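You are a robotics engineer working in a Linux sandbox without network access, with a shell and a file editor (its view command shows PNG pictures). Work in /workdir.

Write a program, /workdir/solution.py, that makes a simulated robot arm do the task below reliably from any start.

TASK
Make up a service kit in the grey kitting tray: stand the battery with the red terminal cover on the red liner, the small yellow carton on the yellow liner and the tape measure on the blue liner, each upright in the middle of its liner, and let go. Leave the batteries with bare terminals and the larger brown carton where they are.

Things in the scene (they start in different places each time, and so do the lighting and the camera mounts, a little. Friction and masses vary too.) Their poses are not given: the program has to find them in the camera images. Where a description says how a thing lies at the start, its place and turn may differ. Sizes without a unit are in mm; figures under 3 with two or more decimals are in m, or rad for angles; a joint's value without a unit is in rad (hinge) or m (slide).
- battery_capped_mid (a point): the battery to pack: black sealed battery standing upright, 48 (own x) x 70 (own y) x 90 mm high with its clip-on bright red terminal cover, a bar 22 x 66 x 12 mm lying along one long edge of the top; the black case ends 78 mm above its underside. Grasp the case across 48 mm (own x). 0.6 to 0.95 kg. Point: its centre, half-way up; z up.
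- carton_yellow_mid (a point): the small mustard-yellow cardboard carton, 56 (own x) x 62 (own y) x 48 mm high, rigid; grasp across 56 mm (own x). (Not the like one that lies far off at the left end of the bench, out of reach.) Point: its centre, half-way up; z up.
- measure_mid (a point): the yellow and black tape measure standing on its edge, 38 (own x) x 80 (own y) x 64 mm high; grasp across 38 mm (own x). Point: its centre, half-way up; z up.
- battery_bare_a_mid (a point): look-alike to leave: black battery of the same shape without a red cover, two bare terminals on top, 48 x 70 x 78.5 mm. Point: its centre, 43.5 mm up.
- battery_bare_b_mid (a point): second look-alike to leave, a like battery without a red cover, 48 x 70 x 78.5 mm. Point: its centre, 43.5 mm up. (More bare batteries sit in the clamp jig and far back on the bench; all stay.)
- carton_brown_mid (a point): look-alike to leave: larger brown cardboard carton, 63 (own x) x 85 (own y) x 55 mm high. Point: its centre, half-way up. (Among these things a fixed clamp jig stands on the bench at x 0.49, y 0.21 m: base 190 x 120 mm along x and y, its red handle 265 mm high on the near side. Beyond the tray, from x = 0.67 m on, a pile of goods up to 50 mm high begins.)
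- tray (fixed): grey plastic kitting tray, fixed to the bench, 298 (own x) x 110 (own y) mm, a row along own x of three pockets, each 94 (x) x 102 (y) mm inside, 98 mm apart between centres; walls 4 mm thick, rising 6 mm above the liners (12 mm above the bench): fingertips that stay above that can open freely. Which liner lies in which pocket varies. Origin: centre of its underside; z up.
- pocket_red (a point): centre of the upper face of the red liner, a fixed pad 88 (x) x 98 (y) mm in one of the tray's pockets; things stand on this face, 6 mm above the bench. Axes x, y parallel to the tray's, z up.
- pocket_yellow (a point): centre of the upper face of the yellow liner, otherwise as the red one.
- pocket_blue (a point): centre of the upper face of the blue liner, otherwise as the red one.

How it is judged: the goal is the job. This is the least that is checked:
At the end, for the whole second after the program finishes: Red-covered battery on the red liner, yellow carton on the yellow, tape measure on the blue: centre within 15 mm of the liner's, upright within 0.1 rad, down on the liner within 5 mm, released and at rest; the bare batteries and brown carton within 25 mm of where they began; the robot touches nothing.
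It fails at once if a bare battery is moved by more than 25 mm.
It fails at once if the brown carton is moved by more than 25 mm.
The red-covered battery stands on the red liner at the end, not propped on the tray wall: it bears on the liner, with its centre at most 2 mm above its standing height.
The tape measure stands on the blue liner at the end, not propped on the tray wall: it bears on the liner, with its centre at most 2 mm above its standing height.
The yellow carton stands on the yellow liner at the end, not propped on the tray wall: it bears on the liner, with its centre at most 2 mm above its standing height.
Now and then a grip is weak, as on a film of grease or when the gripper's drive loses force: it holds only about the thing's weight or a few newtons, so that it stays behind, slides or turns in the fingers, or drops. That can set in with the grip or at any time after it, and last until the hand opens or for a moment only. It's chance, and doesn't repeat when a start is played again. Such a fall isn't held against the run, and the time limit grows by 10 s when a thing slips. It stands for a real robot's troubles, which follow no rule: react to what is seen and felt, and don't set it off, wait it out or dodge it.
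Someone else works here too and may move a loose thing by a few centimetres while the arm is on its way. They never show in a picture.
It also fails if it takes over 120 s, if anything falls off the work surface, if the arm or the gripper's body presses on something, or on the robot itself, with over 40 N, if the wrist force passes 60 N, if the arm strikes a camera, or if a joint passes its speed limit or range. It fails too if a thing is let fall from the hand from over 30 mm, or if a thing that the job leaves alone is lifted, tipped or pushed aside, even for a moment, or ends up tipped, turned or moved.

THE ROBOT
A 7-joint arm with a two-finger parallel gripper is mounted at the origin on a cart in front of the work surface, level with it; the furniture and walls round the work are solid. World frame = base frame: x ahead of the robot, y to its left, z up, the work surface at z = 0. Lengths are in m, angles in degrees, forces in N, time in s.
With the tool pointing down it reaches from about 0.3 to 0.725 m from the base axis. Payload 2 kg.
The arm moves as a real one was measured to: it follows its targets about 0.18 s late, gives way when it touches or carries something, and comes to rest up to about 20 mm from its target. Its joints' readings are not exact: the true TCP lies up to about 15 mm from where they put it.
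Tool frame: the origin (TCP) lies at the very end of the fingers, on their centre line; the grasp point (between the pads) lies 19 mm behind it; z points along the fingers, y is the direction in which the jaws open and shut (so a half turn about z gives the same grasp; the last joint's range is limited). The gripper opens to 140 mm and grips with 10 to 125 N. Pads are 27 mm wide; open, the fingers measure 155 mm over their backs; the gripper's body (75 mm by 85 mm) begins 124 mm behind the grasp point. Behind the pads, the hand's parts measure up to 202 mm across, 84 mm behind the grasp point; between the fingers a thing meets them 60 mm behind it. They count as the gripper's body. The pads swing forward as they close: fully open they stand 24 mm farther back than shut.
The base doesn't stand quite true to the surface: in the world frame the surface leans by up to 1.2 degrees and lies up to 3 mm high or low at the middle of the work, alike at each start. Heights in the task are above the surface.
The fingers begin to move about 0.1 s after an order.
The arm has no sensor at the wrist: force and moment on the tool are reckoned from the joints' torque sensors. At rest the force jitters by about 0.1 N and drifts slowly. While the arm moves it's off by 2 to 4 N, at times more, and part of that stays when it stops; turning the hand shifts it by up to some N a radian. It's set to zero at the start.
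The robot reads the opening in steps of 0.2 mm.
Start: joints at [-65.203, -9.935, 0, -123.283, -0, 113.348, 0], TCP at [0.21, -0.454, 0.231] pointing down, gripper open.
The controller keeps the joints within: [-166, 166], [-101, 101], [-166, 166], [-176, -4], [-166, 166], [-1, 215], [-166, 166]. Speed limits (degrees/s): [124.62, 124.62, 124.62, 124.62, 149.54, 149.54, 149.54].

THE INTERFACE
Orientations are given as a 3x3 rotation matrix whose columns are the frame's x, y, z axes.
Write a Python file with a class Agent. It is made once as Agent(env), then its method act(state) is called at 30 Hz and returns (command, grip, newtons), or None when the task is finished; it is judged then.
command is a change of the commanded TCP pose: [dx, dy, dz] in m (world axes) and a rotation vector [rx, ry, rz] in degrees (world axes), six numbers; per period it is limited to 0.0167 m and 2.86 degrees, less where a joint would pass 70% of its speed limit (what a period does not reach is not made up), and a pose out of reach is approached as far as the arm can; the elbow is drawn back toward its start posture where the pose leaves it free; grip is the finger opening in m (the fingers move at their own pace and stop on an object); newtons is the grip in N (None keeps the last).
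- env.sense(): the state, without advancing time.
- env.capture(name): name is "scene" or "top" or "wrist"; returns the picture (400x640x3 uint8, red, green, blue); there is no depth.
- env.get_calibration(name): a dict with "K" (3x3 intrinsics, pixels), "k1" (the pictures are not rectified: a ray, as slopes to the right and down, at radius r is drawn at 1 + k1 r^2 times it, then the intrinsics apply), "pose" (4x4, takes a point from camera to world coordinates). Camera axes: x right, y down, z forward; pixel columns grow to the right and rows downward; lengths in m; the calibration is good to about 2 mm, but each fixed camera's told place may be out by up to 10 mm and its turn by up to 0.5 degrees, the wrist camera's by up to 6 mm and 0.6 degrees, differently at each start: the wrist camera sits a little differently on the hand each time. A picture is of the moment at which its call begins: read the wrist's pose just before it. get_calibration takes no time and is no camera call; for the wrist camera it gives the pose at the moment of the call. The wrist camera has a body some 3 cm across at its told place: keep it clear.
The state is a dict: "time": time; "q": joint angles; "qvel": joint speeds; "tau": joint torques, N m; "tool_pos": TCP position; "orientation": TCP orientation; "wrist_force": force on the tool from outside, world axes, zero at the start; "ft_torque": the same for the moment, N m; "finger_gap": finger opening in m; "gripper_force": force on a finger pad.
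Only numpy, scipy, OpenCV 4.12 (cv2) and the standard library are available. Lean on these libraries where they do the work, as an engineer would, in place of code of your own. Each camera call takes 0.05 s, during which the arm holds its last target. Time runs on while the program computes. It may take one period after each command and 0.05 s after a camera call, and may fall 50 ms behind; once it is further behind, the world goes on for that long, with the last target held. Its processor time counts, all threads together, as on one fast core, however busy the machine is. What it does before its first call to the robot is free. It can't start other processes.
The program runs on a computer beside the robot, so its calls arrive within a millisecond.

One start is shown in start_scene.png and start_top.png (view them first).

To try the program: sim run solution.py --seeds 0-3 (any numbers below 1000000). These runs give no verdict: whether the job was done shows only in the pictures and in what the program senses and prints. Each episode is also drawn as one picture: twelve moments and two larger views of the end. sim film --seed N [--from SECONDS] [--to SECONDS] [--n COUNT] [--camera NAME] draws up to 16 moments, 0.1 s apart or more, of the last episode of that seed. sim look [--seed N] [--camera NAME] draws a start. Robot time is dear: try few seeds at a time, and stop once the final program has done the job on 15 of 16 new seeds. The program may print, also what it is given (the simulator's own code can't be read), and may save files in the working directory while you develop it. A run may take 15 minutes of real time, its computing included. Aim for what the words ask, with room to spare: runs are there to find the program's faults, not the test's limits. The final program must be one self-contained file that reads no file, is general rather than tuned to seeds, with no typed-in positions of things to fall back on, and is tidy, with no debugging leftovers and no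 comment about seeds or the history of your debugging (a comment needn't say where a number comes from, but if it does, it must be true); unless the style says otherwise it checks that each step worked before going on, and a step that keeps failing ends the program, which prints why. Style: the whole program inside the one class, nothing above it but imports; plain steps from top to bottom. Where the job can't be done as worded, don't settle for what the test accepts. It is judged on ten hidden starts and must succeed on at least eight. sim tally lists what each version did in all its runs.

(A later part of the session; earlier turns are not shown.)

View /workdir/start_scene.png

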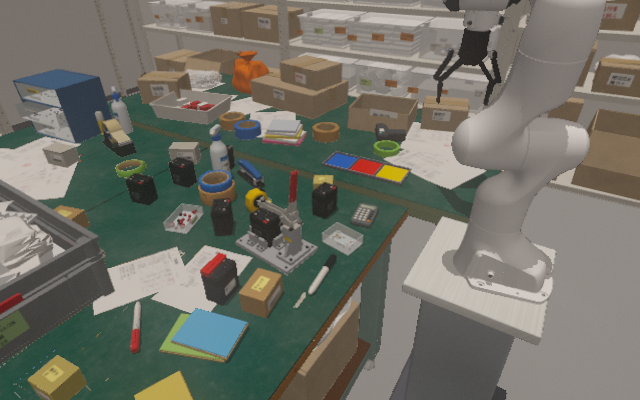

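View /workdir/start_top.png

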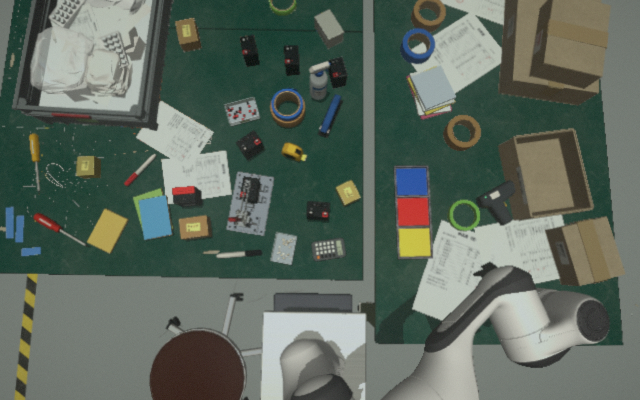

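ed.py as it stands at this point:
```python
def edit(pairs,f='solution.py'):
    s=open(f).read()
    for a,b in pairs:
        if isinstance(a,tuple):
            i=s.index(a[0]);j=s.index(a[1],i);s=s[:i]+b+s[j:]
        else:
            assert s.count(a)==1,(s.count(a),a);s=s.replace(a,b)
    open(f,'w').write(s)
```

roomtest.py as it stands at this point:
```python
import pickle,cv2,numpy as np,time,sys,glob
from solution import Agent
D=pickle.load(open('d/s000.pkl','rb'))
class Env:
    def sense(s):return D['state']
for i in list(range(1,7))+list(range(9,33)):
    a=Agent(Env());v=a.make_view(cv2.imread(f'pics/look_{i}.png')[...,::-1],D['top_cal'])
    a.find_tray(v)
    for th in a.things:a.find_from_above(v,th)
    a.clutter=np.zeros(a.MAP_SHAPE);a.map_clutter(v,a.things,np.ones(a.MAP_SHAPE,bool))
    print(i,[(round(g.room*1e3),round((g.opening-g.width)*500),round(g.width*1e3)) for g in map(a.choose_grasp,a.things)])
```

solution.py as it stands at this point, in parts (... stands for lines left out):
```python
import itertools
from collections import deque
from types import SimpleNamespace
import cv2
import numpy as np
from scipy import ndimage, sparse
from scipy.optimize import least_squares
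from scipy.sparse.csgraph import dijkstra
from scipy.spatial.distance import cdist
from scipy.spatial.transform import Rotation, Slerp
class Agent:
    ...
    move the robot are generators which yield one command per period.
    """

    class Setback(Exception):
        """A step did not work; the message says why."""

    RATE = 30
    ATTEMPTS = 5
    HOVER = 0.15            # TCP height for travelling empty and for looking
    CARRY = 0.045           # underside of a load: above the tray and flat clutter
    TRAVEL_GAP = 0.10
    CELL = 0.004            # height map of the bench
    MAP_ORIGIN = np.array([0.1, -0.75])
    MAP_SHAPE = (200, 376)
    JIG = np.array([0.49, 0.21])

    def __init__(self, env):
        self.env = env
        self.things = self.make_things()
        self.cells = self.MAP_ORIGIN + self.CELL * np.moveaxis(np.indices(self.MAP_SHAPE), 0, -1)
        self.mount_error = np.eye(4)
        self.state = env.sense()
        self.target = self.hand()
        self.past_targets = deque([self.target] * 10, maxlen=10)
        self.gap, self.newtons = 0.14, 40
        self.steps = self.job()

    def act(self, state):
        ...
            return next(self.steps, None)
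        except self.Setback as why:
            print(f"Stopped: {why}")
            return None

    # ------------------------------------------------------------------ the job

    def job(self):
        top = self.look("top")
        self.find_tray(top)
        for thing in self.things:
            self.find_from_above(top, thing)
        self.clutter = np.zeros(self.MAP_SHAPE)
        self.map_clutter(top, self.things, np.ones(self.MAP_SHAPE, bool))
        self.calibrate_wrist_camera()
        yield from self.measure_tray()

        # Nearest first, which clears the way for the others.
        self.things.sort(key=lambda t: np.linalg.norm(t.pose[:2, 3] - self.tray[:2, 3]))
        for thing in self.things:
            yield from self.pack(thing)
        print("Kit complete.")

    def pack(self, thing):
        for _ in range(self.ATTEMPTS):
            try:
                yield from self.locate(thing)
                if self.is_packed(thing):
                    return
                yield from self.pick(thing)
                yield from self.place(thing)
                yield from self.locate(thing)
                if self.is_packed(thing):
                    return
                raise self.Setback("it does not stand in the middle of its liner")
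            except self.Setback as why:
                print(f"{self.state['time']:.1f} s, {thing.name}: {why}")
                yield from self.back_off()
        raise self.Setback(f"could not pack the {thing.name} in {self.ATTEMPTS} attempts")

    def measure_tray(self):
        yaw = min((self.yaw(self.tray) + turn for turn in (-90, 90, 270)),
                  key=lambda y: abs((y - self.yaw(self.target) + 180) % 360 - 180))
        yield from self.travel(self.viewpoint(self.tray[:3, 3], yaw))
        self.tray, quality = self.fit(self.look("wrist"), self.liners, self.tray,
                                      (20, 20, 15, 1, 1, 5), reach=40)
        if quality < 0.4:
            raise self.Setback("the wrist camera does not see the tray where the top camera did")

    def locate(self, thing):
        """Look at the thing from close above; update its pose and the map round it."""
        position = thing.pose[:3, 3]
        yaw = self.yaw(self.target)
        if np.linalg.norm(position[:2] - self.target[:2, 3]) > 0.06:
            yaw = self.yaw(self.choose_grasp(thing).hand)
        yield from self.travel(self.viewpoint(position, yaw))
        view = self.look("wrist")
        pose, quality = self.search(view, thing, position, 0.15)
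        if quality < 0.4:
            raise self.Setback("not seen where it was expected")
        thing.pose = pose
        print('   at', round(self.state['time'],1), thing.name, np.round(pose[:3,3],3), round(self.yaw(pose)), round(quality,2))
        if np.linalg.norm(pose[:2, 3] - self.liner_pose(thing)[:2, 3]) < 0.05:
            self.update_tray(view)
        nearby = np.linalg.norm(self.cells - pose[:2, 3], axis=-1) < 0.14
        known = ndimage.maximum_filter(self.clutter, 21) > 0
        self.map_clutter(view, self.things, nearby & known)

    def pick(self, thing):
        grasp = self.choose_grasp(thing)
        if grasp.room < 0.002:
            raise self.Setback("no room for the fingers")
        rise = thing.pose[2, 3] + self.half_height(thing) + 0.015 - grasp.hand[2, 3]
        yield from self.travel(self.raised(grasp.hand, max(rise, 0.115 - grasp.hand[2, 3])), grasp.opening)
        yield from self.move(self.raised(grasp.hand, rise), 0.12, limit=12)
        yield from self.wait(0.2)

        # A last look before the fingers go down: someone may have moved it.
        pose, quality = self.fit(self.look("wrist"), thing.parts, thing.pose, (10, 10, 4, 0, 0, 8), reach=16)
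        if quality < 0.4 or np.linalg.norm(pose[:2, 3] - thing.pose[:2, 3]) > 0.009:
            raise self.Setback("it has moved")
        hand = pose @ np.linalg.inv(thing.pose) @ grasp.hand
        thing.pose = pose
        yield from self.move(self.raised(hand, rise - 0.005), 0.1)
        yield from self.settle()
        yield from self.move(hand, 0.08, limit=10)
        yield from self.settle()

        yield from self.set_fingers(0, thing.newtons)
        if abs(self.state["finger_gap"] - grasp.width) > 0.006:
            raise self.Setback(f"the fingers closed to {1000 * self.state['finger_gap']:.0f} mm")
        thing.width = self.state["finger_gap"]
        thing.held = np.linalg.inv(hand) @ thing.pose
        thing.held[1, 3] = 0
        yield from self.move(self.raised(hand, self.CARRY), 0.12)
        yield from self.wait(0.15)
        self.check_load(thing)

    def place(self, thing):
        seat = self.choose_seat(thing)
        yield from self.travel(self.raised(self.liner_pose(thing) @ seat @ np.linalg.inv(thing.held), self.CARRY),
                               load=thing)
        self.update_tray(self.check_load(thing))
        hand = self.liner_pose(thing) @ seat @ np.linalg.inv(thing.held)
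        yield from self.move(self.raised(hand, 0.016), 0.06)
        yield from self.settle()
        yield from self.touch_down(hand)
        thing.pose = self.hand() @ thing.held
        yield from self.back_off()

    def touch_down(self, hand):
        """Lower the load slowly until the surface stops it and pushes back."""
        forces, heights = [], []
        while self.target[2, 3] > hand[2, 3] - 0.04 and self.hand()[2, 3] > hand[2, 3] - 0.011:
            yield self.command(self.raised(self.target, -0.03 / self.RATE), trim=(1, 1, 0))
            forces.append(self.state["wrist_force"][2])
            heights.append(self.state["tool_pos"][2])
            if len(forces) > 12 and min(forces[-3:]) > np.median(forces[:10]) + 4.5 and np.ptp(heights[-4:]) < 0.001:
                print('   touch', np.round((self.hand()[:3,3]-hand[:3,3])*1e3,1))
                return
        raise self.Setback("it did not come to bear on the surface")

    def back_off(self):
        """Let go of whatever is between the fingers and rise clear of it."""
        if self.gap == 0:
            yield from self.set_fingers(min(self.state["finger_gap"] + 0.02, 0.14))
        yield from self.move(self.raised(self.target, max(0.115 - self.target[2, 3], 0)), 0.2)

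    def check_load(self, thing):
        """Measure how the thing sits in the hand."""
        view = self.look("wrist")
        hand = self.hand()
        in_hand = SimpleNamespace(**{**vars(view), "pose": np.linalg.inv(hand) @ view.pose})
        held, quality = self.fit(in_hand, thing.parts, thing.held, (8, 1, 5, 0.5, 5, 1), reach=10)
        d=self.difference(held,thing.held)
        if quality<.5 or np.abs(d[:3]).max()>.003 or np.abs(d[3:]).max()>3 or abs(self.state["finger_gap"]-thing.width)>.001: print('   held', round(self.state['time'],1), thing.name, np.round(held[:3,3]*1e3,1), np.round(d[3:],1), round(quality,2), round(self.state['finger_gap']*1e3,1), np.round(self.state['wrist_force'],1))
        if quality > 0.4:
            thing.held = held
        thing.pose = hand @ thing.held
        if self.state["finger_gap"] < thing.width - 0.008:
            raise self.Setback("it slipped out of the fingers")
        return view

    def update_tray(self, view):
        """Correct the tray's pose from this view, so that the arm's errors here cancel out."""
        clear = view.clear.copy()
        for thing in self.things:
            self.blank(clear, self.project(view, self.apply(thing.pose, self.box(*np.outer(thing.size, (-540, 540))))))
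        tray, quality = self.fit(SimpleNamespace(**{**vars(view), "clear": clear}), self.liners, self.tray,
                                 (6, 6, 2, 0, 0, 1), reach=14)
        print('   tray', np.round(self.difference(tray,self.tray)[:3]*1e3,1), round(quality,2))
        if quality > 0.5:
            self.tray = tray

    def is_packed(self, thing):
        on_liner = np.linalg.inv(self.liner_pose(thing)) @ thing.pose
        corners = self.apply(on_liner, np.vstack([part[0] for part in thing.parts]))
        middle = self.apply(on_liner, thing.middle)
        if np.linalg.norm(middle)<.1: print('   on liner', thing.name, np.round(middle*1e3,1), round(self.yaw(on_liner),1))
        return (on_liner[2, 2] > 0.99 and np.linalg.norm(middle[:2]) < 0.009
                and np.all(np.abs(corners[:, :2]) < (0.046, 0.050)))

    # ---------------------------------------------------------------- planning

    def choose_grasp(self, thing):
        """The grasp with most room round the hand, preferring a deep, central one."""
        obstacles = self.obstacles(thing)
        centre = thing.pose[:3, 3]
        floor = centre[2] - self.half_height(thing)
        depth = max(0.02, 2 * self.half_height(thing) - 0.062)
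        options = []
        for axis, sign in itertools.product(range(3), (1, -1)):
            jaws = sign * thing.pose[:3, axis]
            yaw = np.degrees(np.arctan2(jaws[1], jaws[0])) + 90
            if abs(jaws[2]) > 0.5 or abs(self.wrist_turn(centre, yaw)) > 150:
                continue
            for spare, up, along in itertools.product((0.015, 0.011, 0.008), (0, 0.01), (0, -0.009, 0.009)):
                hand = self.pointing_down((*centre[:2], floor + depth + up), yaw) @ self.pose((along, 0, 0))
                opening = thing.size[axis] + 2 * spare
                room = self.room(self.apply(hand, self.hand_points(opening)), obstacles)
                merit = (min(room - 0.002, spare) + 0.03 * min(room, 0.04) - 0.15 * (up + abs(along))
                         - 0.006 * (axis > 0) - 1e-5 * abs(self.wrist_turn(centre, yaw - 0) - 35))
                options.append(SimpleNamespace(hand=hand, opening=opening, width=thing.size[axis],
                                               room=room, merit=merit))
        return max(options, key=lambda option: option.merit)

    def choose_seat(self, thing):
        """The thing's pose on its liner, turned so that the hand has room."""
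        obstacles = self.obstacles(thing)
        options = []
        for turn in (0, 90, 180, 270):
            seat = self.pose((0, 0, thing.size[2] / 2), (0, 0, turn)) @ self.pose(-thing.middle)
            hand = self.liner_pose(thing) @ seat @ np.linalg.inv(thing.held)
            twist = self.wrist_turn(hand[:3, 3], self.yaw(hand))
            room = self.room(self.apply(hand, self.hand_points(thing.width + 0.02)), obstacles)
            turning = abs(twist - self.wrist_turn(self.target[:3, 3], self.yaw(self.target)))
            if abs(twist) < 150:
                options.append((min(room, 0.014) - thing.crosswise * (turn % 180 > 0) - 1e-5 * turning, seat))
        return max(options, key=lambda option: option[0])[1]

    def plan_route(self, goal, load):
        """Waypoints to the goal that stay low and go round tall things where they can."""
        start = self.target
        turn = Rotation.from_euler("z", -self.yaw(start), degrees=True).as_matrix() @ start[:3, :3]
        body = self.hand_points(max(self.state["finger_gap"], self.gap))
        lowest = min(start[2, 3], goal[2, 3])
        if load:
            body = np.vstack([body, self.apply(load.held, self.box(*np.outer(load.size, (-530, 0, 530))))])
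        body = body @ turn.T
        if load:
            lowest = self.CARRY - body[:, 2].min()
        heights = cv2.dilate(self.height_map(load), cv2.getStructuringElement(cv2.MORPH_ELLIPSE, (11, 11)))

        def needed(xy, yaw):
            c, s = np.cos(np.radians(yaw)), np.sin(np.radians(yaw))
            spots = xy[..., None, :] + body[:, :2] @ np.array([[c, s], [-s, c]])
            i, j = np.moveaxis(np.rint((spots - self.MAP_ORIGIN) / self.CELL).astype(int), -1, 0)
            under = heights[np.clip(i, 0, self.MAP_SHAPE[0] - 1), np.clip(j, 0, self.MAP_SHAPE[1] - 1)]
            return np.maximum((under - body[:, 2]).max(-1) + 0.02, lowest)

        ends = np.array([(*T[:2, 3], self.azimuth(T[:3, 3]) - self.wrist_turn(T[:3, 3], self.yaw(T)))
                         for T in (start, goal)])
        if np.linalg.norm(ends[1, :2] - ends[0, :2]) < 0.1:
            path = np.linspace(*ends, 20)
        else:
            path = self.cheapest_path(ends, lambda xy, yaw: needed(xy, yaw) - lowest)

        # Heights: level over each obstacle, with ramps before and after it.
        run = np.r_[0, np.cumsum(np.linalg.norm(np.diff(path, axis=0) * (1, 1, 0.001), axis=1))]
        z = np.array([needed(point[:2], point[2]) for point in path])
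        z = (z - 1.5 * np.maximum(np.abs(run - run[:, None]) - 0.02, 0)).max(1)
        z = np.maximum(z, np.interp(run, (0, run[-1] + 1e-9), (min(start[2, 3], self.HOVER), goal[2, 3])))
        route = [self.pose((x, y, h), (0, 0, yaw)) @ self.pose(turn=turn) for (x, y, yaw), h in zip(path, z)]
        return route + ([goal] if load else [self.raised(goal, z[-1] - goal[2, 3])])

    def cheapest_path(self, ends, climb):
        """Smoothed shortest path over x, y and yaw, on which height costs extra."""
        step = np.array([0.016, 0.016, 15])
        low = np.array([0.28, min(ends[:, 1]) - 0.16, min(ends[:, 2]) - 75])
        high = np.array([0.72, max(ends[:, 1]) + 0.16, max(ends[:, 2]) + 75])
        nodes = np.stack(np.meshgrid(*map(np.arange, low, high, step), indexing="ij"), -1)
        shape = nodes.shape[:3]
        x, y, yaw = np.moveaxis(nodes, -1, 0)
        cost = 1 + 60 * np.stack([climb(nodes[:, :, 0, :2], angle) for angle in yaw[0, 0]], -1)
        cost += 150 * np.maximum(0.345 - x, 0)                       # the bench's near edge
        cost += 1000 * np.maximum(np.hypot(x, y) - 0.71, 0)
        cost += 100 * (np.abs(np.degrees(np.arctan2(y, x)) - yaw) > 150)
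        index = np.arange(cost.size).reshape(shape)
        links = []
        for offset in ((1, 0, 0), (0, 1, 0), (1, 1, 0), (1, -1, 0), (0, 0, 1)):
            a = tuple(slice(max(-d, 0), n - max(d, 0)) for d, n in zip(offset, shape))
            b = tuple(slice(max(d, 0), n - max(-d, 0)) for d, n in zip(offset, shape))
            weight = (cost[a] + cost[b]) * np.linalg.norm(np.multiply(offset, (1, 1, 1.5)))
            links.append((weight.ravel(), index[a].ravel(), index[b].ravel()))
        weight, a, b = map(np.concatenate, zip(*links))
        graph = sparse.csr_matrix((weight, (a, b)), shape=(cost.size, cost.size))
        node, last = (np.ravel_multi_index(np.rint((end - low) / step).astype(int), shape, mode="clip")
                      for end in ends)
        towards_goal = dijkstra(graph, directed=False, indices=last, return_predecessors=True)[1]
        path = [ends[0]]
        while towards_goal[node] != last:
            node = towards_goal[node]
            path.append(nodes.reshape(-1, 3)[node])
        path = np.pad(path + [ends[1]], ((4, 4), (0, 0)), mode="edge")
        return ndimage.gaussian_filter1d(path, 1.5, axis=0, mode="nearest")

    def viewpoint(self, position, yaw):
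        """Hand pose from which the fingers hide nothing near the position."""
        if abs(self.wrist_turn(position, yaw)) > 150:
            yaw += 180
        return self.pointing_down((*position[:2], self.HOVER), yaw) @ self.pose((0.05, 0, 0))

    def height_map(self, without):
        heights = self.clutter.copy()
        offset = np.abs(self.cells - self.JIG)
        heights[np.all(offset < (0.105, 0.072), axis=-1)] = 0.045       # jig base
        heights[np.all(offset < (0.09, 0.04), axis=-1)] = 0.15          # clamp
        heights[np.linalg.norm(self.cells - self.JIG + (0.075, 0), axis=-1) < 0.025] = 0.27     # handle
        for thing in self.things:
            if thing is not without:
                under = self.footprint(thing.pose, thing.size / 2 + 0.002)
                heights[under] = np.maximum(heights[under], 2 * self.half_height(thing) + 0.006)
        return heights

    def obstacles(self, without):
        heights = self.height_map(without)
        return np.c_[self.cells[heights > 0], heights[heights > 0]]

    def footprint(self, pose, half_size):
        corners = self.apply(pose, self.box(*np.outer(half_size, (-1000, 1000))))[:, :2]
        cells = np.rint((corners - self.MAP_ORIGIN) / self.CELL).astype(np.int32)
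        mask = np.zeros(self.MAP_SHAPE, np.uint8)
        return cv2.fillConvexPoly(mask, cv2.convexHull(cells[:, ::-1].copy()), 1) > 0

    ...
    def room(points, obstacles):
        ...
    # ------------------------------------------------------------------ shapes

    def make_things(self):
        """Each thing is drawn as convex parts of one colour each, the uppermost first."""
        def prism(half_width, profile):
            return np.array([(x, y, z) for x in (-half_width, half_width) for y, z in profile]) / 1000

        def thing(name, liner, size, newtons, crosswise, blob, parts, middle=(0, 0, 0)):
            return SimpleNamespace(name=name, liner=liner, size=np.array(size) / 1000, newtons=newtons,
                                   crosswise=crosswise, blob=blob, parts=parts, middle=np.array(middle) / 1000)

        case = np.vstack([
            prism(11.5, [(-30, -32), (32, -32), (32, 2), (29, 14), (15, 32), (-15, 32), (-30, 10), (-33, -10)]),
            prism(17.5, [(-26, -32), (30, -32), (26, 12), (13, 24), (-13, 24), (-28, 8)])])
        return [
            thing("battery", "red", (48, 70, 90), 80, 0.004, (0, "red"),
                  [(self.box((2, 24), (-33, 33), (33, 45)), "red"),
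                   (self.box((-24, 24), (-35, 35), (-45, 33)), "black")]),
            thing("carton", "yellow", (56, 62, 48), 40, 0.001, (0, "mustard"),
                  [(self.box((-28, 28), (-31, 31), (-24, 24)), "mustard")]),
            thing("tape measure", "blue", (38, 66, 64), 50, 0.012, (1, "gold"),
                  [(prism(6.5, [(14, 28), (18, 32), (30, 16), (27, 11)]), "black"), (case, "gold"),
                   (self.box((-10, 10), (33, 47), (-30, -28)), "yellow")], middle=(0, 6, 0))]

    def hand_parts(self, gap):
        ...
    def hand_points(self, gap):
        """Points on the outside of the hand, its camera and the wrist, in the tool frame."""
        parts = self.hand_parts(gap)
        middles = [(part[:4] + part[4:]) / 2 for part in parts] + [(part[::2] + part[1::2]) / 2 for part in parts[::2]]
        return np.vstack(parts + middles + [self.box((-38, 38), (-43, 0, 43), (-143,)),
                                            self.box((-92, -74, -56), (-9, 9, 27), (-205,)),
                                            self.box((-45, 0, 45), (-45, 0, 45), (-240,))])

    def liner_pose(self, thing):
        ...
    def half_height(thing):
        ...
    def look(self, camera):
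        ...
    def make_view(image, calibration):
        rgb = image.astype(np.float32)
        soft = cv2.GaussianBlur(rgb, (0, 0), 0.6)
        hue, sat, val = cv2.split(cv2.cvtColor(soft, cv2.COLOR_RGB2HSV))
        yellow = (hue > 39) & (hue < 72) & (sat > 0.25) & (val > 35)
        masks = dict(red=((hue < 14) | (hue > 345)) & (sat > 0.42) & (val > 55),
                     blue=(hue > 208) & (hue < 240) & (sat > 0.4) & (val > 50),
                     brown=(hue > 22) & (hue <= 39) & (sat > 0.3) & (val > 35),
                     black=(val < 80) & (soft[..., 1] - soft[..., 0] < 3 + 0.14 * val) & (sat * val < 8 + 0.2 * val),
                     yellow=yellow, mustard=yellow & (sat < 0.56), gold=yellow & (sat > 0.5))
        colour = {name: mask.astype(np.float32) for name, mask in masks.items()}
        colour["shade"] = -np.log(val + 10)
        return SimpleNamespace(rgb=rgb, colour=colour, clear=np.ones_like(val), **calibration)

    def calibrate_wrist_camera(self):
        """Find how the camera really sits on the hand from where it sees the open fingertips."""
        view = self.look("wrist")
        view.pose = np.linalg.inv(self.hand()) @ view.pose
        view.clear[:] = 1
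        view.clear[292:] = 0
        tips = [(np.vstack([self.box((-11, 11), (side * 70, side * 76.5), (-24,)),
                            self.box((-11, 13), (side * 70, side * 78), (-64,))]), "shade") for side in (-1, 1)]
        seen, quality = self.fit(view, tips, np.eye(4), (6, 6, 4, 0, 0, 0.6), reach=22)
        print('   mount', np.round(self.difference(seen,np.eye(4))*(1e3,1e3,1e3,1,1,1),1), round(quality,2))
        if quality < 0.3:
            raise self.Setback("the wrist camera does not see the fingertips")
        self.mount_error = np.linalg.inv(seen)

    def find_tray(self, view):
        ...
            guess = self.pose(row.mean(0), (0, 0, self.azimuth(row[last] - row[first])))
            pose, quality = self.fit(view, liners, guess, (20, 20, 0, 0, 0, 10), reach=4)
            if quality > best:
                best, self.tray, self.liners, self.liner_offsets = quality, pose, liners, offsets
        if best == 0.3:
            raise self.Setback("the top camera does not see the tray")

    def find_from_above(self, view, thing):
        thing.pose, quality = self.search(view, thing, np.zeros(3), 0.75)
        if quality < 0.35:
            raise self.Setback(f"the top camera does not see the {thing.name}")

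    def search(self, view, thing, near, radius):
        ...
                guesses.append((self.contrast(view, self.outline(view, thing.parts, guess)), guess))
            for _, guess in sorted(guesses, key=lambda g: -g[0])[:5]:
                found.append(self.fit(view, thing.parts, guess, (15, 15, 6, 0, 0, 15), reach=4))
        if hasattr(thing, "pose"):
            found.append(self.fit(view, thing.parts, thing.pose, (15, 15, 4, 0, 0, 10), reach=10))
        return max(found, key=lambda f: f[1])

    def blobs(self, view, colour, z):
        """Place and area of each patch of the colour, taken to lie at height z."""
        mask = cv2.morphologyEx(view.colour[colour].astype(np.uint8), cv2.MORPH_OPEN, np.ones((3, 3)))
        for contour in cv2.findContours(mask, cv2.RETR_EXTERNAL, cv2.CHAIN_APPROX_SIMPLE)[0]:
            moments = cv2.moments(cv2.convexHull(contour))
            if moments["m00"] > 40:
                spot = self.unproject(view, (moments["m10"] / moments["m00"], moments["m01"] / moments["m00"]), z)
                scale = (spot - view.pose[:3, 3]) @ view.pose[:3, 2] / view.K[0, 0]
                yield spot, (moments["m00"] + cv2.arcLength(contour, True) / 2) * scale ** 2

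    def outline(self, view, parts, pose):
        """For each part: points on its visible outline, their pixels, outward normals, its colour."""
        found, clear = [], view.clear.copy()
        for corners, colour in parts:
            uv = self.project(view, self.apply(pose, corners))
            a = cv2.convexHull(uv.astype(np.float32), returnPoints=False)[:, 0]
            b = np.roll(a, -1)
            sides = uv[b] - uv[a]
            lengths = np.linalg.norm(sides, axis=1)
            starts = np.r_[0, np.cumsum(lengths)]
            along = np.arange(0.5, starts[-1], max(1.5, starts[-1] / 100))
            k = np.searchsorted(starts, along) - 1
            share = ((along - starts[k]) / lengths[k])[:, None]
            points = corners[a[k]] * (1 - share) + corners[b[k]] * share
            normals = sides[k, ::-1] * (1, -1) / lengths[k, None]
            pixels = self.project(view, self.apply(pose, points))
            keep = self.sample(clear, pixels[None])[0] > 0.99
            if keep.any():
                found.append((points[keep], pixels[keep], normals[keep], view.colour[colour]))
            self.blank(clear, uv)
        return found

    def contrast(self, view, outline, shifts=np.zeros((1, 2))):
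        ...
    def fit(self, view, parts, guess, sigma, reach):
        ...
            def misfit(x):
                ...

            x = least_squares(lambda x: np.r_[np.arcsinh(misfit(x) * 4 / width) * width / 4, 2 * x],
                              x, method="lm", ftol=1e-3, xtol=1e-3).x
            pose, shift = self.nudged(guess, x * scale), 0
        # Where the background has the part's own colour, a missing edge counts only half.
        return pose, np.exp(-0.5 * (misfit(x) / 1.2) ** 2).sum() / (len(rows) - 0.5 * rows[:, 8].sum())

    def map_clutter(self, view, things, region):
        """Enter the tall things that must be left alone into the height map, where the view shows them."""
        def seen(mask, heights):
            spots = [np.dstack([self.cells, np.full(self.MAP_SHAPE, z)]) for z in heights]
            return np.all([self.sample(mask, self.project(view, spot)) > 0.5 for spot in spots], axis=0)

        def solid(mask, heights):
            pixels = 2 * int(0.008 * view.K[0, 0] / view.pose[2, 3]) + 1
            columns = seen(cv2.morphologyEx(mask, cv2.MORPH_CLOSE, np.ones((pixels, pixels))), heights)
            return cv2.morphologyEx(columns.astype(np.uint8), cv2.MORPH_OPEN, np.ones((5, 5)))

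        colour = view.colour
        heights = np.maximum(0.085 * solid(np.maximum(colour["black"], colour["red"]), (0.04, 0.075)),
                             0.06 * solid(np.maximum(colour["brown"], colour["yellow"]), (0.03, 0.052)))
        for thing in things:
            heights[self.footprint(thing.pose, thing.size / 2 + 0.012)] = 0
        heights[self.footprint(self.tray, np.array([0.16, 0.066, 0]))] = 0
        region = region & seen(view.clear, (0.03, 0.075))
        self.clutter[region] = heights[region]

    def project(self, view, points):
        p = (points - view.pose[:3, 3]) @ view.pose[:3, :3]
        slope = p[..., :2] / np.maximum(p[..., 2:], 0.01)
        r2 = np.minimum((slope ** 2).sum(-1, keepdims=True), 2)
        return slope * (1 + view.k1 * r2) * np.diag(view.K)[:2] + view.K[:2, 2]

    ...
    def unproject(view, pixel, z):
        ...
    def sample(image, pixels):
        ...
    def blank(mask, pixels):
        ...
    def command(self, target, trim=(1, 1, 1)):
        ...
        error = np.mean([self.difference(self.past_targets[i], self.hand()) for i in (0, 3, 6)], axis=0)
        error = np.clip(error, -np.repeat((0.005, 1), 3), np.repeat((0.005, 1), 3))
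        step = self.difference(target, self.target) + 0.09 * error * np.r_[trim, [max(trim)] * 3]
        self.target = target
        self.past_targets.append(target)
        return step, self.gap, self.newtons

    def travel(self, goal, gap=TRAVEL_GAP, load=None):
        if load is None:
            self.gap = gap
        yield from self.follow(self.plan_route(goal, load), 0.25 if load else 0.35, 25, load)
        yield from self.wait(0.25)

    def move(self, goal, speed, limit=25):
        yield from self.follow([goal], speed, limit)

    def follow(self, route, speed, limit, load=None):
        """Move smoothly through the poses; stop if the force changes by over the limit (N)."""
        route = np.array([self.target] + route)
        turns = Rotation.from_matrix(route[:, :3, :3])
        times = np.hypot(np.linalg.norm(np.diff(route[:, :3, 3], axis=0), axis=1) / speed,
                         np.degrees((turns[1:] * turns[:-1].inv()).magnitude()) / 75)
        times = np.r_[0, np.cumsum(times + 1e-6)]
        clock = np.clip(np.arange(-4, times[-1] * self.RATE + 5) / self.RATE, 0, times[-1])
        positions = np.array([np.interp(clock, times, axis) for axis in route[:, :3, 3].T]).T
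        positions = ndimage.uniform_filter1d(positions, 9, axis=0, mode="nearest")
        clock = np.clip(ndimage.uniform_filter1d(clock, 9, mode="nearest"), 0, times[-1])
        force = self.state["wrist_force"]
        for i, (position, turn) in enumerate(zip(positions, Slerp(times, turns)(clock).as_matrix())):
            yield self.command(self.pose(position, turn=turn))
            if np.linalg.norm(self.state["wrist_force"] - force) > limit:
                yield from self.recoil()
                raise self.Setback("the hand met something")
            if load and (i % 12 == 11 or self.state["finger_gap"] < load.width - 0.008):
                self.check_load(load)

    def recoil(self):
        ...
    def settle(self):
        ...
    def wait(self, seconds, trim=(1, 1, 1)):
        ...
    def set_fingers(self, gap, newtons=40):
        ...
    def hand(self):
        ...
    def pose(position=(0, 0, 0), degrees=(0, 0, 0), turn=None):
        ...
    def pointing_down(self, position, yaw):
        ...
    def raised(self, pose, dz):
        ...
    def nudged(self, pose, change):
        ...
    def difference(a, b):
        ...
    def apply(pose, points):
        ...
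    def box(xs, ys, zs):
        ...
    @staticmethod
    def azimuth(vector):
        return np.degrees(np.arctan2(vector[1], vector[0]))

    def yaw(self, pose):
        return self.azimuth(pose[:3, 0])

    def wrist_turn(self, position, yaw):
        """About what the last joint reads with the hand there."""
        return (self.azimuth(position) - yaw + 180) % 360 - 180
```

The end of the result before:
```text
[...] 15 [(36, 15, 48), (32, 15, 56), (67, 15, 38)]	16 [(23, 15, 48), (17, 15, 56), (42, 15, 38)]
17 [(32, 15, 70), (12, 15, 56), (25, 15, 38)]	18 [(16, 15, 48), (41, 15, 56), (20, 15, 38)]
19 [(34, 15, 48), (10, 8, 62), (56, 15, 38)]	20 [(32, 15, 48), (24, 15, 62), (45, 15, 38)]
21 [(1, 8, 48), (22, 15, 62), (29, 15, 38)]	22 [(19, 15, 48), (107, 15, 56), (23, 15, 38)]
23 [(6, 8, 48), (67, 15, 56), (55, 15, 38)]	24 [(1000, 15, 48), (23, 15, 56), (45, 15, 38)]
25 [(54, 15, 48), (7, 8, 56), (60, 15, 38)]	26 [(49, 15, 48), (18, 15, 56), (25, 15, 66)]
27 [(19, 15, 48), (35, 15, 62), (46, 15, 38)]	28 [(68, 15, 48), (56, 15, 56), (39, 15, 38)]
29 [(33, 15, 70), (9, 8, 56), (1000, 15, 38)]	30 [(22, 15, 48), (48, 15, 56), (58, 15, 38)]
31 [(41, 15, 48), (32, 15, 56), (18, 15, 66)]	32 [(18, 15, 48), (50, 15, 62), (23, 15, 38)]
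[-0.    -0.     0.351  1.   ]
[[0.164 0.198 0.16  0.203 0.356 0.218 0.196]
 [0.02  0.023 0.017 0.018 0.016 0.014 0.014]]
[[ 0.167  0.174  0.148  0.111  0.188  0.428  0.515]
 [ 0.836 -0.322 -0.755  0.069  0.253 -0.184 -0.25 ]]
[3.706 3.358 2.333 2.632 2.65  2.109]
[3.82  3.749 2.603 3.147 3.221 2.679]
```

```bash
cd /workdir; cat > e2.py <<'E'
from ed import edit
edit([
(("    def job(self):","    # ---------------------------------------------------------------- planning"),'''    def job(self):
        top = self.look("top")
        self.find_tray(top)
        for thing in self.things:
            self.find_from_above(top, thing)
        self.map_clutter(top, np.ones(self.MAP_SHAPE, bool))
        self.map_bare_bench(top)
        self.calibrate_wrist_camera()
        yield from self.measure_tray()

        # Nearest first, which clears the way for the others; a hemmed-in thing waits.
        waiting, packed = list(self.things), []
        while waiting:
            waiting.sort(key=lambda t: (self.choose_grasp(t).room < 0.008,
                                        np.linalg.norm(t.pose[:2, 3] - self.tray[:2, 3])))
            packed.append(waiting.pop(0))
            yield from self.pack(packed[-1])

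        # Make sure that the earlier ones still stand as they should.
        for thing in packed[-2::-1]:
            if self.state["time"] < self.LAST_CHECK:
                yield from self.pack(thing)
        print("Kit complete.")

    def pack(self, thing):
        for attempt in itertools.count():
            try:
                yield from self.locate(thing)
                if self.is_packed(thing):
                    return
                if attempt >= self.ATTEMPTS:
                    raise self.Setback("it does not stand upright in the middle of its liner")
                yield from self.pick(thing)
                yield from self.turn_upright(thing)
                yield from self.place(thing)
            except self.Setback as why:
                print(f"{self.state['time']:.1f} s, {thing.name}: {why}")
                yield from self.recover(thing)
                if attempt >= self.ATTEMPTS:
                    raise self.Setback(f"could not pack the {thing.name}: {why}")

    def measure_tray(self):
        yaw = self.yaw(self.tray) + 90
        yaw += 180 * round((self.yaw(self.target) - yaw) / 180)
        yield from self.travel(self.viewpoint(self.tray[:3, 3], yaw))
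        self.tray, quality = self.fit(self.look("wrist"), self.liners, self.tray, (20, 20, 15, 1, 1, 5), reach=40)
        if quality < 0.4:
            raise self.Setback("the wrist camera does not see the tray where the top camera did")

    def locate(self, thing):
        """Look at the thing from close above; update its pose and the map round it."""
        if thing.lost:
            yield from self.travel(self.park)
            self.find_from_above(self.look("top"), thing)
        for _ in range(2):
            expected, yaw = thing.pose[:3, 3], self.yaw(self.target)
            if np.linalg.norm(expected[:2] - self.target[:2, 3]) > 0.12 and not thing.fallen:
                yaw = self.yaw(self.choose_grasp(thing).hand)
            yield from self.travel(self.viewpoint(expected, yaw))
            view = self.look("wrist")
            pose, quality = self.search(view, thing, expected, 0.2)
            print('   at', round(self.state['time'],1), thing.name, np.round(pose[:3,3],3), round(self.yaw(pose)), np.round(pose[2,:3],1), round(quality,2))
            if quality < self.SEEN:
                thing.lost, thing.fallen = thing.fallen, True
                raise self.Setback("not seen where it was expected")
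            thing.pose, thing.lost = pose, False
            if np.linalg.norm(pose[:2, 3] - expected[:2]) < 0.05:
                break
        if self.is_near_liner(thing):
            self.update_tray(view)
        nearby = np.linalg.norm(self.cells - pose[:2, 3], axis=-1) < 0.14
        self.map_clutter(view, nearby & (ndimage.maximum_filter(self.height_map(thing), 21) > 0))

    def pick(self, thing):
        grasp = self.choose_grasp(thing)
        print('   grasp room %.0f spare %.0f width %.0f'%(grasp.room*1e3,(grasp.opening-grasp.width)*500,grasp.width*1e3), np.round(grasp.hand[:3,2],1))
        if grasp.room < 0.001:
            raise self.Setback("no room for the fingers")
        rise = thing.pose[2, 3] + self.half_height(thing) + 0.015 - grasp.hand[2, 3]
        yield from self.travel(self.raised(grasp.hand, max(rise, self.CLEAR - grasp.hand[2, 3])), grasp.opening)
        yield from self.move(self.raised(grasp.hand, rise), 0.1, limit=12)
        yield from self.wait(0.2)

        # A last look before the fingers go down: someone may have moved it.
        pose, quality = self.fit(self.look("wrist"), thing.parts, thing.pose, (10, 10, 4, 0, 0, 8), reach=16)
        if quality < self.SEEN or np.linalg.norm(pose[:2, 3] - thing.pose[:2, 3]) > 0.011:
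            raise self.Setback("it has moved")
        hand = pose @ np.linalg.inv(thing.pose) @ grasp.hand
        thing.pose = pose
        yield from self.move(self.raised(hand, rise - 0.005), 0.1)
        yield from self.settle()
        yield from self.move(hand, 0.07, limit=10)
        yield from self.settle()

        yield from self.set_fingers(0, thing.newtons)
        if abs(self.state["finger_gap"] - grasp.width) > 0.007:
            raise self.Setback(f"the fingers closed to {1000 * self.state['finger_gap']:.0f} mm")
        self.load = SimpleNamespace(thing=thing, width=self.state["finger_gap"], origin=pose[:2, 3],
                                    held=np.linalg.inv(hand) @ pose, quality=0, slipping=False)
        self.check_load()
        yield from self.move(self.raised(hand, self.CARRY), 0.1)
        yield from self.wait(0.15)
        self.check_load()

    def turn_upright(self, thing):
        """After a leaning grasp, swing the hand over to the other side: a quarter turn of the thing."""
        if self.target[2, 2] < -0.9:
            return
        yield from self.move(self.raised(self.target, self.CLEAR + 0.05 - self.target[2, 3]), 0.12)
        swing = self.pose(degrees=(0, -90 * np.sign(self.target[2, 0]), 0))
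        yield from self.move(self.target @ swing, 0.12)

    def place(self, thing):
        seat = self.choose_seat(thing)
        yield from self.travel(self.raised(self.hand_for(seat), self.CARRY))
        self.update_tray(self.check_load(adopt=True))
        hand = self.hand_for(seat)
        yield from self.move(self.raised(hand, 0.016), 0.06, limit=15)
        yield from self.settle()
        if not (yield from self.touch_down(hand[2, 3], 0.03)):
            raise self.Setback("it did not come to bear on the liner")
        thing.fallen = seat[2, 2] < 0.5
        yield from self.let_go()

    def recover(self, thing):
        """Put down what is still held, without letting it fall, and rise clear."""
        if self.load:
            thing.fallen = True
            if self.is_holding():
                self.load.slipping, self.watching = False, False
                if not self.can_put_down():
                    yield from self.travel(self.raised(self.hand_for(self.choose_seat(thing)), self.CARRY))
                underside = (self.target @ self.load.held)[2, 3] - self.half_height(thing)
                yield from self.touch_down(self.target[2, 3] - underside + 0.004, 0.06)
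        yield from self.let_go()

    def touch_down(self, height, speed):
        """Lower the hand to about that height, until the surface stops it and pushes back."""
        forces, heights = [], []
        while self.target[2, 3] > height - 0.04 and self.hand()[2, 3] > height - 0.011:
            yield self.command(self.raised(self.target, -speed / self.RATE), trim=(1, 1, 0))
            forces.append(self.state["wrist_force"][2])
            heights.append(self.state["tool_pos"][2])
            if len(forces) > 12 and min(forces[-3:]) > np.median(forces[:10]) + 4.5 and np.ptp(heights[-4:]) < 0.001:
                print('   touch %.1f'%((self.hand()[2,3]-height)*1e3))
                return True
        return False

    def let_go(self):
        """Open the fingers, rise clear of what they held and point straight down."""
        if self.load:
            thing = self.load.thing
            if self.is_holding():
                thing.pose = self.hand() @ self.load.held
            thing.pose[2, 3] = self.half_height(thing)
        self.load, self.watching = None, True
        if self.gap == 0:
            gap = min(self.state["finger_gap"] + self.RELEASE, 0.14)
            yield from self.set_fingers(gap)
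            if self.state["finger_gap"] < gap - 0.012:
                raise self.Setback("the fingers do not open")
        yield from self.move(self.raised(self.target, max(self.CLEAR - self.target[2, 3], 0)), 0.11)
        if self.target[2, 2] > -0.99:
            yield from self.move(self.pointing_down(self.target[:3, 3], self.yaw(self.target)), 0.1)

    # ------------------------------------------------------------------ checks

    def is_holding(self):
        return self.state["finger_gap"] > 0.025

    def feel_load(self):
        """Give up the carry if the load is gone, or if the grip is failing and it can be put down here."""
        if not self.is_holding():
            raise self.Setback("it slipped out of the fingers")
        if (self.state["gripper_force"] < 0.5 * self.newtons
                or abs(self.state["finger_gap"] - self.load.width) > 0.004):
            self.load.slipping = True
        if self.load.slipping and self.watching and self.can_put_down():
            print('   slip', round(self.state['gripper_force']), round(self.state['finger_gap']*1e3,1))
            raise self.Setback("the grip is slipping")

    def check_load(self, adopt=False):
        """See whether the load still sits in the hand as it did; returns the picture."""
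        load, view = self.load, self.look("wrist")
        in_hand = SimpleNamespace(**{**vars(view), "pose": np.linalg.inv(self.hand()) @ view.pose})
        held, quality = self.fit(in_hand, load.thing.parts, load.held, (8, 1, 4, 0, 0, 1), reach=14)
        shift = np.linalg.norm(held[:3, 3] - load.held[:3, 3])
        if load.quality and (shift>.004 or quality<.7*load.quality): print('   held', round(self.state['time'],1), np.round((held-load.held)[:3,3]*1e3,1), round(quality,2), round(load.quality,2))
        if not load.quality:
            load.held, load.quality = held, max(quality, 0.01)
        elif shift > 0.009 or quality < 0.4 * load.quality:
            load.slipping = True
        elif adopt:
            load.held = held
        load.thing.pose = self.hand() @ load.held
        self.feel_load()
        return view

    def can_put_down(self):
        """Is the load over its old place, its liner, or bare bench with room for the hand?"""
        thing, pose = self.load.thing, self.target @ self.load.held
        if min(np.linalg.norm(pose[:2, 3] - spot) for spot in (self.load.origin, self.liner_pose(thing)[:2, 3])) < 0.015:
            return True
        lowered = self.raised(self.target, self.half_height(thing) - pose[2, 3])
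        return (self.bare[self.footprint(pose, thing.size / 2 + 0.012)].mean() > 0.95 and
                self.room(self.apply(lowered, self.hand_points(self.load.width + 0.03)), self.obstacles(thing)) > 0.015)

    def is_near_liner(self, thing):
        return np.linalg.norm(thing.pose[:2, 3] - self.liner_pose(thing)[:2, 3]) < 0.05

    def is_packed(self, thing):
        """Upright, in the middle of its liner and nowhere over a wall."""
        on_liner = np.linalg.inv(self.liner_pose(thing)) @ thing.pose
        corners = self.apply(on_liner, np.vstack([part[0] for part in thing.parts]))
        middle = self.apply(on_liner, thing.middle)
        if np.linalg.norm(middle)<.1: print('   on liner', thing.name, np.round(middle*1e3,1), round(self.yaw(on_liner),1))
        return (on_liner[2, 2] > 0.9 and np.linalg.norm(middle[:2]) < 0.009
                and np.all(np.abs(corners[:, :2]) < (0.046, 0.050)))

'''),
(("    def choose_grasp(","    def plan_route("),'''    def choose_grasp(self, thing):
        """The grasp with most room round the hand, preferring a deep, central one across own x.

        On a thing that is not upright the hand leans toward its top, if there is room for that.
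        """
        obstacles = self.obstacles(thing)
        centre, own_z = thing.pose[:3, 3], thing.pose[:3, 2]
        half = self.half_height(thing)
        options = []
        for axis, sign in itertools.product(range(3), (1, -1)):
            jaws = sign * thing.pose[:3, axis]
            if abs(jaws[2]) > 0.5:
                continue
            above = self.pointing_down(centre, self.azimuth(jaws) + 90)
            hands = [(self.raised(above, max(0.02 - half, half - 0.062) + up) @ self.pose((along, 0, 0)),
                      -0.15 * (up + abs(along))) for up in (0, 0.01) for along in (0, -0.009, 0.009)]
            if own_z[2] < 0.5 and axis < 2:
                for lean in (-45, 45):
                    hand = self.raised(above, max(0.025 - half, 0)) @ self.pose(degrees=(0, lean, 0))
                    if own_z[2] < -0.5 or hand[:3, 2] @ own_z < 0:
                        hands.append((hand, 0.02))
            for (hand, bonus), spare in itertools.product(hands, (0.015, 0.011, 0.008)):
                if not self.is_reachable(hand):
                    continue
                opening = thing.size[axis] + 2 * spare
                room = self.room(self.apply(hand, self.hand_points(opening)), obstacles)
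                merit = (min(room - 0.002, spare) + 0.03 * min(room, 0.04) - 0.006 * (axis > 0)
                         + (bonus if bonus < 0 or room > 0.006 else 0) - (hand[2, 2] > -0.9 and room < 0.006)
                         - 1e-5 * abs(self.wrist_turn(hand) - self.wrist_turn(self.target)))
                options.append(SimpleNamespace(hand=hand, opening=opening, width=thing.size[axis],
                                               room=room, merit=merit))
        if not options:
            raise self.Setback(f"the {thing.name} is out of reach")
        return max(options, key=lambda option: option.merit)

    def choose_seat(self, thing):
        """The load's pose on its liner: the same face down as now, turned so that the hand has room."""
        obstacles = self.obstacles(thing)
        up = (self.target @ self.load.held)[2, :3]
        rest = max(self.RESTS, key=lambda R: R[2] @ up)
        options = []
        for turn in (0, 90, 180, 270):
            seat = self.pose((0, 0, np.abs(rest[2]) @ thing.size / 2), (0, 0, turn)) @ self.pose(turn=rest)
            seat[:2, 3] -= (seat[:3, :3] @ thing.middle)[:2]
            hand = self.hand_for(seat)
            room = self.room(self.apply(hand, self.hand_points(self.load.width + self.RELEASE)), obstacles)
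            # Standing, it fits best with own y along the pocket; lying, with own z.
            crosswise = abs(seat[0, 1]) * thing.crosswise if rest[2, 2] > 0.5 else abs(seat[0, 2]) * 0.02
            options.append((min(room, 0.014) - crosswise - (not self.is_reachable(hand))
                            - 1e-5 * abs(self.wrist_turn(hand) - self.wrist_turn(self.target)), seat))
        return max(options, key=lambda option: option[0])[1]

    def hand_for(self, seat):
        return self.liner_pose(self.load.thing) @ seat @ np.linalg.inv(self.load.held)

    def is_reachable(self, hand):
        if hand[2, 2] < -0.9:
            return abs(self.wrist_turn(hand)) < 150
        wrist = self.apply(hand, np.array([0, 0, -0.35]))
        return abs(self.wrist_turn(hand)) < 125 and 0.36 < np.linalg.norm(wrist[:2]) < 0.74

'''),
(("    def plan_route(","        def needed("),'''    def plan_route(self, goal):
        """Waypoints to the goal that stay low and go round tall things where they can."""
        start, load = self.target, self.load
        turn = self.pose(degrees=(0, 0, -self.yaw(start)))[:3, :3] @ start[:3, :3]
        body = self.hand_points(max(self.state["finger_gap"], self.gap)) @ turn.T
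        lowest = min(start[2, 3], goal[2, 3])
        if load:
            carried = self.apply(load.held, self.box(*np.outer(load.thing.size, (-530, 0, 530)))) @ turn.T
            body, lowest = np.vstack([body, carried]), self.CARRY - carried[:, 2].min()
        heights = cv2.dilate(self.height_map(load.thing if load else None, leeway=0.025),
                             cv2.getStructuringElement(cv2.MORPH_ELLIPSE, (13, 13)))

'''),
("self.wrist_turn(T[:3, 3], self.yaw(T)))\n                         for T in (start, goal)])","self.wrist_turn(T)) for T in (start, goal)])"),
("        z = np.maximum(z, np.interp(run, (0, run[-1] + 1e-9), (min(start[2, 3], self.HOVER), goal[2, 3])))\n",
 "        if not load:\n            z = np.maximum(z, np.interp(run, (0, run[-1] + 1e-9), (min(start[2, 3], self.HOVER), goal[2, 3])))\n"),
("        low = np.array([0.28, min","        low = np.array([min(0.28, *ends[:, 0]), min"),
(("    def viewpoint(","    def obstacles("),'''    def viewpoint(self, position, yaw):
        """Hand pose from which the fingers hide nothing near the position."""
        above = self.pointing_down((*position[:2], self.HOVER), yaw)
        if abs(self.wrist_turn(above)) > 145:
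            above = above @ self.pose(degrees=(0, 0, 180))
        hand = above @ self.pose((0.05, 0, 0))
        radius = np.linalg.norm(hand[:2, 3])
        hand[:2, 3] *= np.clip(radius, 0.31, 0.725) / radius
        return hand

    def height_map(self, without, leeway=0):
        """How high things stand on the bench. Those yet to be packed get leeway, as they may be moved."""
        heights = self.clutter.copy()
        for x, half_x, half_y, height in self.JIG:
            under = np.all(np.abs(self.cells - (x, self.JIG_Y)) < (half_x, half_y), axis=-1)
            heights[under] = np.maximum(heights[under], height)
        for thing in self.things:
            if thing is not without:
                under = self.footprint(thing.pose, thing.size / 2 + leeway * (not self.is_near_liner(thing)))
                heights[under] = np.maximum(heights[under], 2 * self.half_height(thing) + 0.006)
        return heights

'''),
("    JIG = np.array([0.49, 0.21])\n",'''    JIG_Y = 0.21            # the fixed clamp jig, as blocks: x, half length, half width, height
    JIG = ((0.49, 0.105, 0.072, 0.02),      # base
           (0.52, 0.065, 0.05, 0.045),      # brackets
           (0.52, 0.045, 0.035, 0.095),     # clamped battery
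           (0.48, 0.065, 0.027, 0.155),     # clamp
           (0.415, 0.025, 0.022, 0.27))     # handle
    RESTS = Rotation.from_rotvec([(0, 0, 0), (90, 0, 0), (-90, 0, 0), (0, 90, 0), (0, -90, 0), (180, 0, 0)],
                                 degrees=True).as_matrix()      # upright, and on each other face
'''),
("    TRAVEL_GAP = 0.10\n",'''    CLEAR = 0.115           # TCP height that clears every loose thing
    RELEASE = 0.026         # how much the fingers open to let go
    SEEN = 0.3              # least share of a thing's outline that must be found in a picture
    LAST_CHECK = 105        # s; later than this there is no time for a second look at the kit
'''),
("    ATTEMPTS = 5\n","    ATTEMPTS = 7\n"),
("        self.mount_error = np.eye(4)\n","        self.clutter = np.zeros(self.MAP_SHAPE)\n        self.mount_error = np.eye(4)\n        self.load, self.watching = None, True\n"),
("        self.target = self.hand()\n","        self.target = self.hand()\n        self.park = self.pointing_down(self.target[:3, 3], self.yaw(self.target))\n"),
("crosswise=crosswise, blob=blob, parts=parts, middle=np.array(middle) / 1000)","crosswise=crosswise, main=main, parts=parts, middle=np.array(middle) / 1000,\n                                   pose=None, fallen=False, lost=False)"),
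("crosswise, blob, parts","crosswise, main, parts"),
('(0, "red"),\n','0,\n'),('(0, "mustard"),\n','0,\n'),('(1, "gold"),\n','1,\n'),
(", the uppermost first.",". It is found by its main part."),
("self.box((-45, 0, 45), (-45, 0, 45), (-240,))])","self.box((-45, 0, 45), (-45, 0, 45), (-240,)),\n                                            self.box((-60, 0, 60), (-60, 0, 60), (-300,))])"),
("""yellow=yellow, mustard""","""bare=((hue > 125) & (hue < 185) & (sat > 0.15)) | ((sat < 0.15) & (val > 185)),
                     yellow=yellow, mustard"""),
(("    def find_from_above(","    def blobs("),'''    def update_tray(self, view):
        """Correct the tray's pose from this view, so that the arm's errors here cancel out."""
        clear = view.clear.copy()
        for thing in self.things:
            self.blank(clear, self.project(view, self.apply(thing.pose, self.box(*np.outer(thing.size, (-540, 540))))))
        tray, quality = self.fit(SimpleNamespace(**{**vars(view), "clear": clear}), self.liners, self.tray,
                                 (6, 6, 2, 0, 0, 1), reach=14)
        if quality > 0.5:
            self.tray = tray

    def find_from_above(self, view, thing):
        pose, quality = self.search(view, thing, np.zeros(3), 0.76)
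        if quality < self.SEEN:
            raise self.Setback(f"the top camera does not see the {thing.name}")
        thing.pose = pose

    def search(self, view, thing, near, radius):
        """The pose, within the radius, that best explains the patches of the thing's colours."""
        guesses = []
        for corners, colour in thing.parts if thing.fallen else [thing.parts[thing.main]]:
            for rest in self.RESTS if thing.fallen else self.RESTS[:1]:
                resting = self.pose((0, 0, np.abs(rest[2]) @ thing.size / 2), turn=rest)
                middle = self.apply(resting, corners).mean(0)
                face = np.prod(np.ptp(self.apply(resting, corners), axis=0)[:2])
                for spot, area in self.blobs(view, colour, middle[2]):
                    if np.linalg.norm(spot[:2] - near[:2]) > radius or not 0.5 * face < area < 3.5 * face:
                        continue
                    turned = [self.pose(spot, (0, 0, yaw)) @ self.pose(-middle) @ resting for yaw in range(0, 360, 15)]
                    turned.sort(key=lambda pose: -self.contrast(view, self.outline(view, thing.parts, pose))[0])
                    guesses += turned[:3 if thing.fallen else 5]
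        if thing.fallen:
            guesses.sort(key=lambda pose: -self.contrast(view, self.outline(view, thing.parts, pose))[0])
        found = [self.fit(view, thing.parts, guess, (15, 15, 5, 0, 0, 15), reach=6) for guess in guesses[:24]]
        if thing.pose is not None:
            rest = max(self.RESTS, key=lambda R: R[2] @ thing.pose[2, :3])
            level = self.pose(thing.pose[:3, 3], (0, 0, self.yaw(thing.pose @ self.pose(turn=rest.T))))
            found.append(self.fit(view, thing.parts, level @ self.pose(turn=rest), (15, 15, 4, 0, 0, 10), reach=12))
        found = [(pose, quality * self.plausibility(view, thing, pose)) for pose, quality in found]
        return max(found, key=lambda f: f[1], default=(None, 0))

    def plausibility(self, view, thing, pose):
        """A weight for a pose: its main colour must show, and a carton's top is where its label is."""
        corners, colour = thing.parts[thing.main]
        inside = self.project(view, self.apply(pose, (corners + corners.mean(0)) / 2))
        if self.sample(view.colour[colour], inside[None]).mean() < 0.3 and pose[2, 2] > -0.5:
            return 0
        weight = 1 + 0.05 * pose[2, 2]
        if thing.fallen and thing.name == "carton":
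            top = self.apply(pose, np.array([0, 0, thing.size[2] / 2]))
            sight = view.pose[:3, 3] - top
            if pose[:3, 2] @ sight > 0.15 * np.linalg.norm(sight):
                label = self.apply(pose, self.box(range(-9, 10), range(-12, 13), (500 * thing.size[2],)))
                shade = self.sample(view.colour["shade"], self.project(view, label)[None])
                weight *= 1.15 if shade.std() > 0.08 else 0.8
        return weight

'''),
("        for corners, colour in parts:\n            uv","""        eye = self.apply(np.linalg.inv(pose), view.pose[:3, 3])
        for corners, colour in sorted(parts, key=lambda part: np.linalg.norm(part[0].mean(0) - eye)):
            uv"""),
(("    def map_clutter(","    def project("),'''    def map_clutter(self, view, region):
        """Enter the tall things that must be left alone into the height map, where the view shows them."""
        def solid(mask, heights):
            pixels = 2 * int(0.008 * view.K[0, 0] / view.pose[2, 3]) + 1
            columns = self.on_map(view, cv2.morphologyEx(mask, cv2.MORPH_CLOSE, np.ones((pixels, pixels))), heights)
            return cv2.morphologyEx(columns.astype(np.uint8), cv2.MORPH_OPEN, np.ones((5, 5)))

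        colour = view.colour
        heights = np.maximum(0.085 * solid(np.maximum(colour["black"], colour["red"]), (0.04, 0.075)),
                             0.06 * solid(np.maximum(colour["brown"], colour["yellow"]), (0.03, 0.052)))
        for thing in self.things:
            heights[self.footprint(thing.pose, thing.size / 2 + 0.012)] = 0
        heights[self.footprint(self.tray, np.array([0.18, 0.086, 0]))] = 0
        region = region & self.on_map(view, view.clear, (0.03, 0.075))
        self.clutter[region] = heights[region]

    def map_bare_bench(self, view):
        self.bare = self.on_map(view, view.colour["bare"], (0,))
        for thing in self.things:
            self.bare |= self.footprint(thing.pose, thing.size / 2 + 0.012)

    def on_map(self, view, mask, heights):
        """The map cells over which the picture's mask is set at all of these heights."""
        spots = [np.dstack([self.cells, np.full(self.MAP_SHAPE, z)]) for z in heights]
        return np.all([self.sample(mask, self.project(view, spot)) > 0.5 for spot in spots], axis=0)

'''),
(("    def travel(","    def follow("),'''    def travel(self, goal, gap=0.1):
        if not self.load:
            self.gap = gap
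        yield from self.follow(self.plan_route(goal), 0.25 if self.load else 0.35, 25)
        yield from self.wait(0.25)

    def move(self, goal, speed, limit=25):
        yield from self.follow([goal], speed, limit)

'''),
("def follow(self, route, speed, limit, load=None):","def follow(self, route, speed, limit):"),
("""            if load and (i % 12 == 11 or self.state["finger_gap"] < load.width - 0.008):
                self.check_load(load)
""","""            if self.load:
                self.feel_load()
                if i % 10 == 9:
                    self.check_load()
"""),
("""    def wrist_turn(self, position, yaw):""","    def wrist_turn(self, hand):"),
("(self.azimuth(position) - yaw + 180)","(self.azimuth(hand[:3, 3]) - self.yaw(hand) + 180)"),
("        print('   mount', np.round(self.difference(seen,np.eye(4))*(1e3,1e3,1e3,1,1,1),1), round(quality,2))\n",""),
("while towards_goal[node] != last:","while node != last and towards_goal[node] != last:"),
])
E
python3 e2.py; sed -i 's/a.map_clutter(v,a.things,/a.map_clutter(v,/; s/a.clutter=np.zeros(a.MAP_SHAPE);//' roomtest.py toptest.py; python3 roomtest.py | paste - -
python3 - <<'E'
import numpy as np
from solution import Agent
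a=Agent.__new__(Agent)
for l in(45,-45):
    h=a.pointing_down((0,0,0),0)@a.pose(degrees=(0,l,0));print(h[:3,2].round(2),h[2,0].round(2),(h@a.pose(degrees=(0,-90*np.sign(h[2,0]),0)))[:3,2].round(2))
E
```

```text
1 [(33, 15, 70), (30, 15, 56), (52, 15, 38)]	2 [(55, 15, 48), (75, 15, 56), (18, 15, 66)]
3 [(53, 15, 48), (1, 11, 56), (44, 15, 38)]	4 [(44, 15, 48), (16, 15, 56), (31, 15, 38)]
5 [(1000, 15, 48), (61, 15, 56), (19, 15, 38)]	6 [(18, 15, 48), (62, 15, 56), (46, 15, 38)]
9 [(23, 15, 48), (47, 15, 62), (65, 15, 38)]	10 [(47, 15, 48), (1000, 15, 56), (33, 15, 38)]
11 [(43, 15, 48), (22, 15, 56), (20, 15, 66)]	12 [(28, 15, 48), (1, 11, 56), (48, 15, 38)]
13 [(34, 15, 48), (13, 11, 56), (44, 15, 38)]	14 [(24, 15, 48), (36, 15, 56), (38, 15, 38)]
15 [(37, 15, 48), (31, 15, 56), (66, 15, 38)]	16 [(26, 15, 48), (19, 15, 56), (45, 15, 38)]
17 [(32, 15, 70), (12, 15, 56), (26, 15, 38)]	18 [(18, 15, 48), (43, 15, 56), (20, 15, 38)]
19 [(33, 15, 48), (10, 8, 56), (56, 15, 38)]	20 [(32, 15, 48), (26, 15, 62), (45, 15, 38)]
21 [(16, 11, 48), (22, 15, 62), (29, 15, 38)]	22 [(19, 15, 48), (107, 15, 56), (23, 15, 38)]
23 [(21, 15, 48), (67, 15, 56), (59, 15, 38)]	24 [(89, 15, 48), (1, 11, 56), (45, 15, 38)]
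25 [(53, 15, 48), (16, 15, 56), (29, 15, 38)]	26 [(49, 15, 48), (18, 15, 56), (37, 15, 66)]
27 [(17, 15, 48), (38, 15, 62), (47, 15, 38)]	28 [(69, 15, 48), (56, 15, 56), (38, 15, 38)]
29 [(12, 11, 48), (15, 15, 56), (1000, 15, 38)]	30 [(24, 15, 48), (49, 15, 56), (61, 15, 38)]
31 [(41, 15, 48), (32, 15, 56), (23, 15, 66)]	32 [(21, 15, 48), (54, 15, 62), (23, 15, 38)]
[ 0.71 -0.   -0.71] 0.71 [-0.71 -0.   -0.71]
[-0.71 -0.   -0.71] -0.71 [ 0.71 -0.   -0.71]
```

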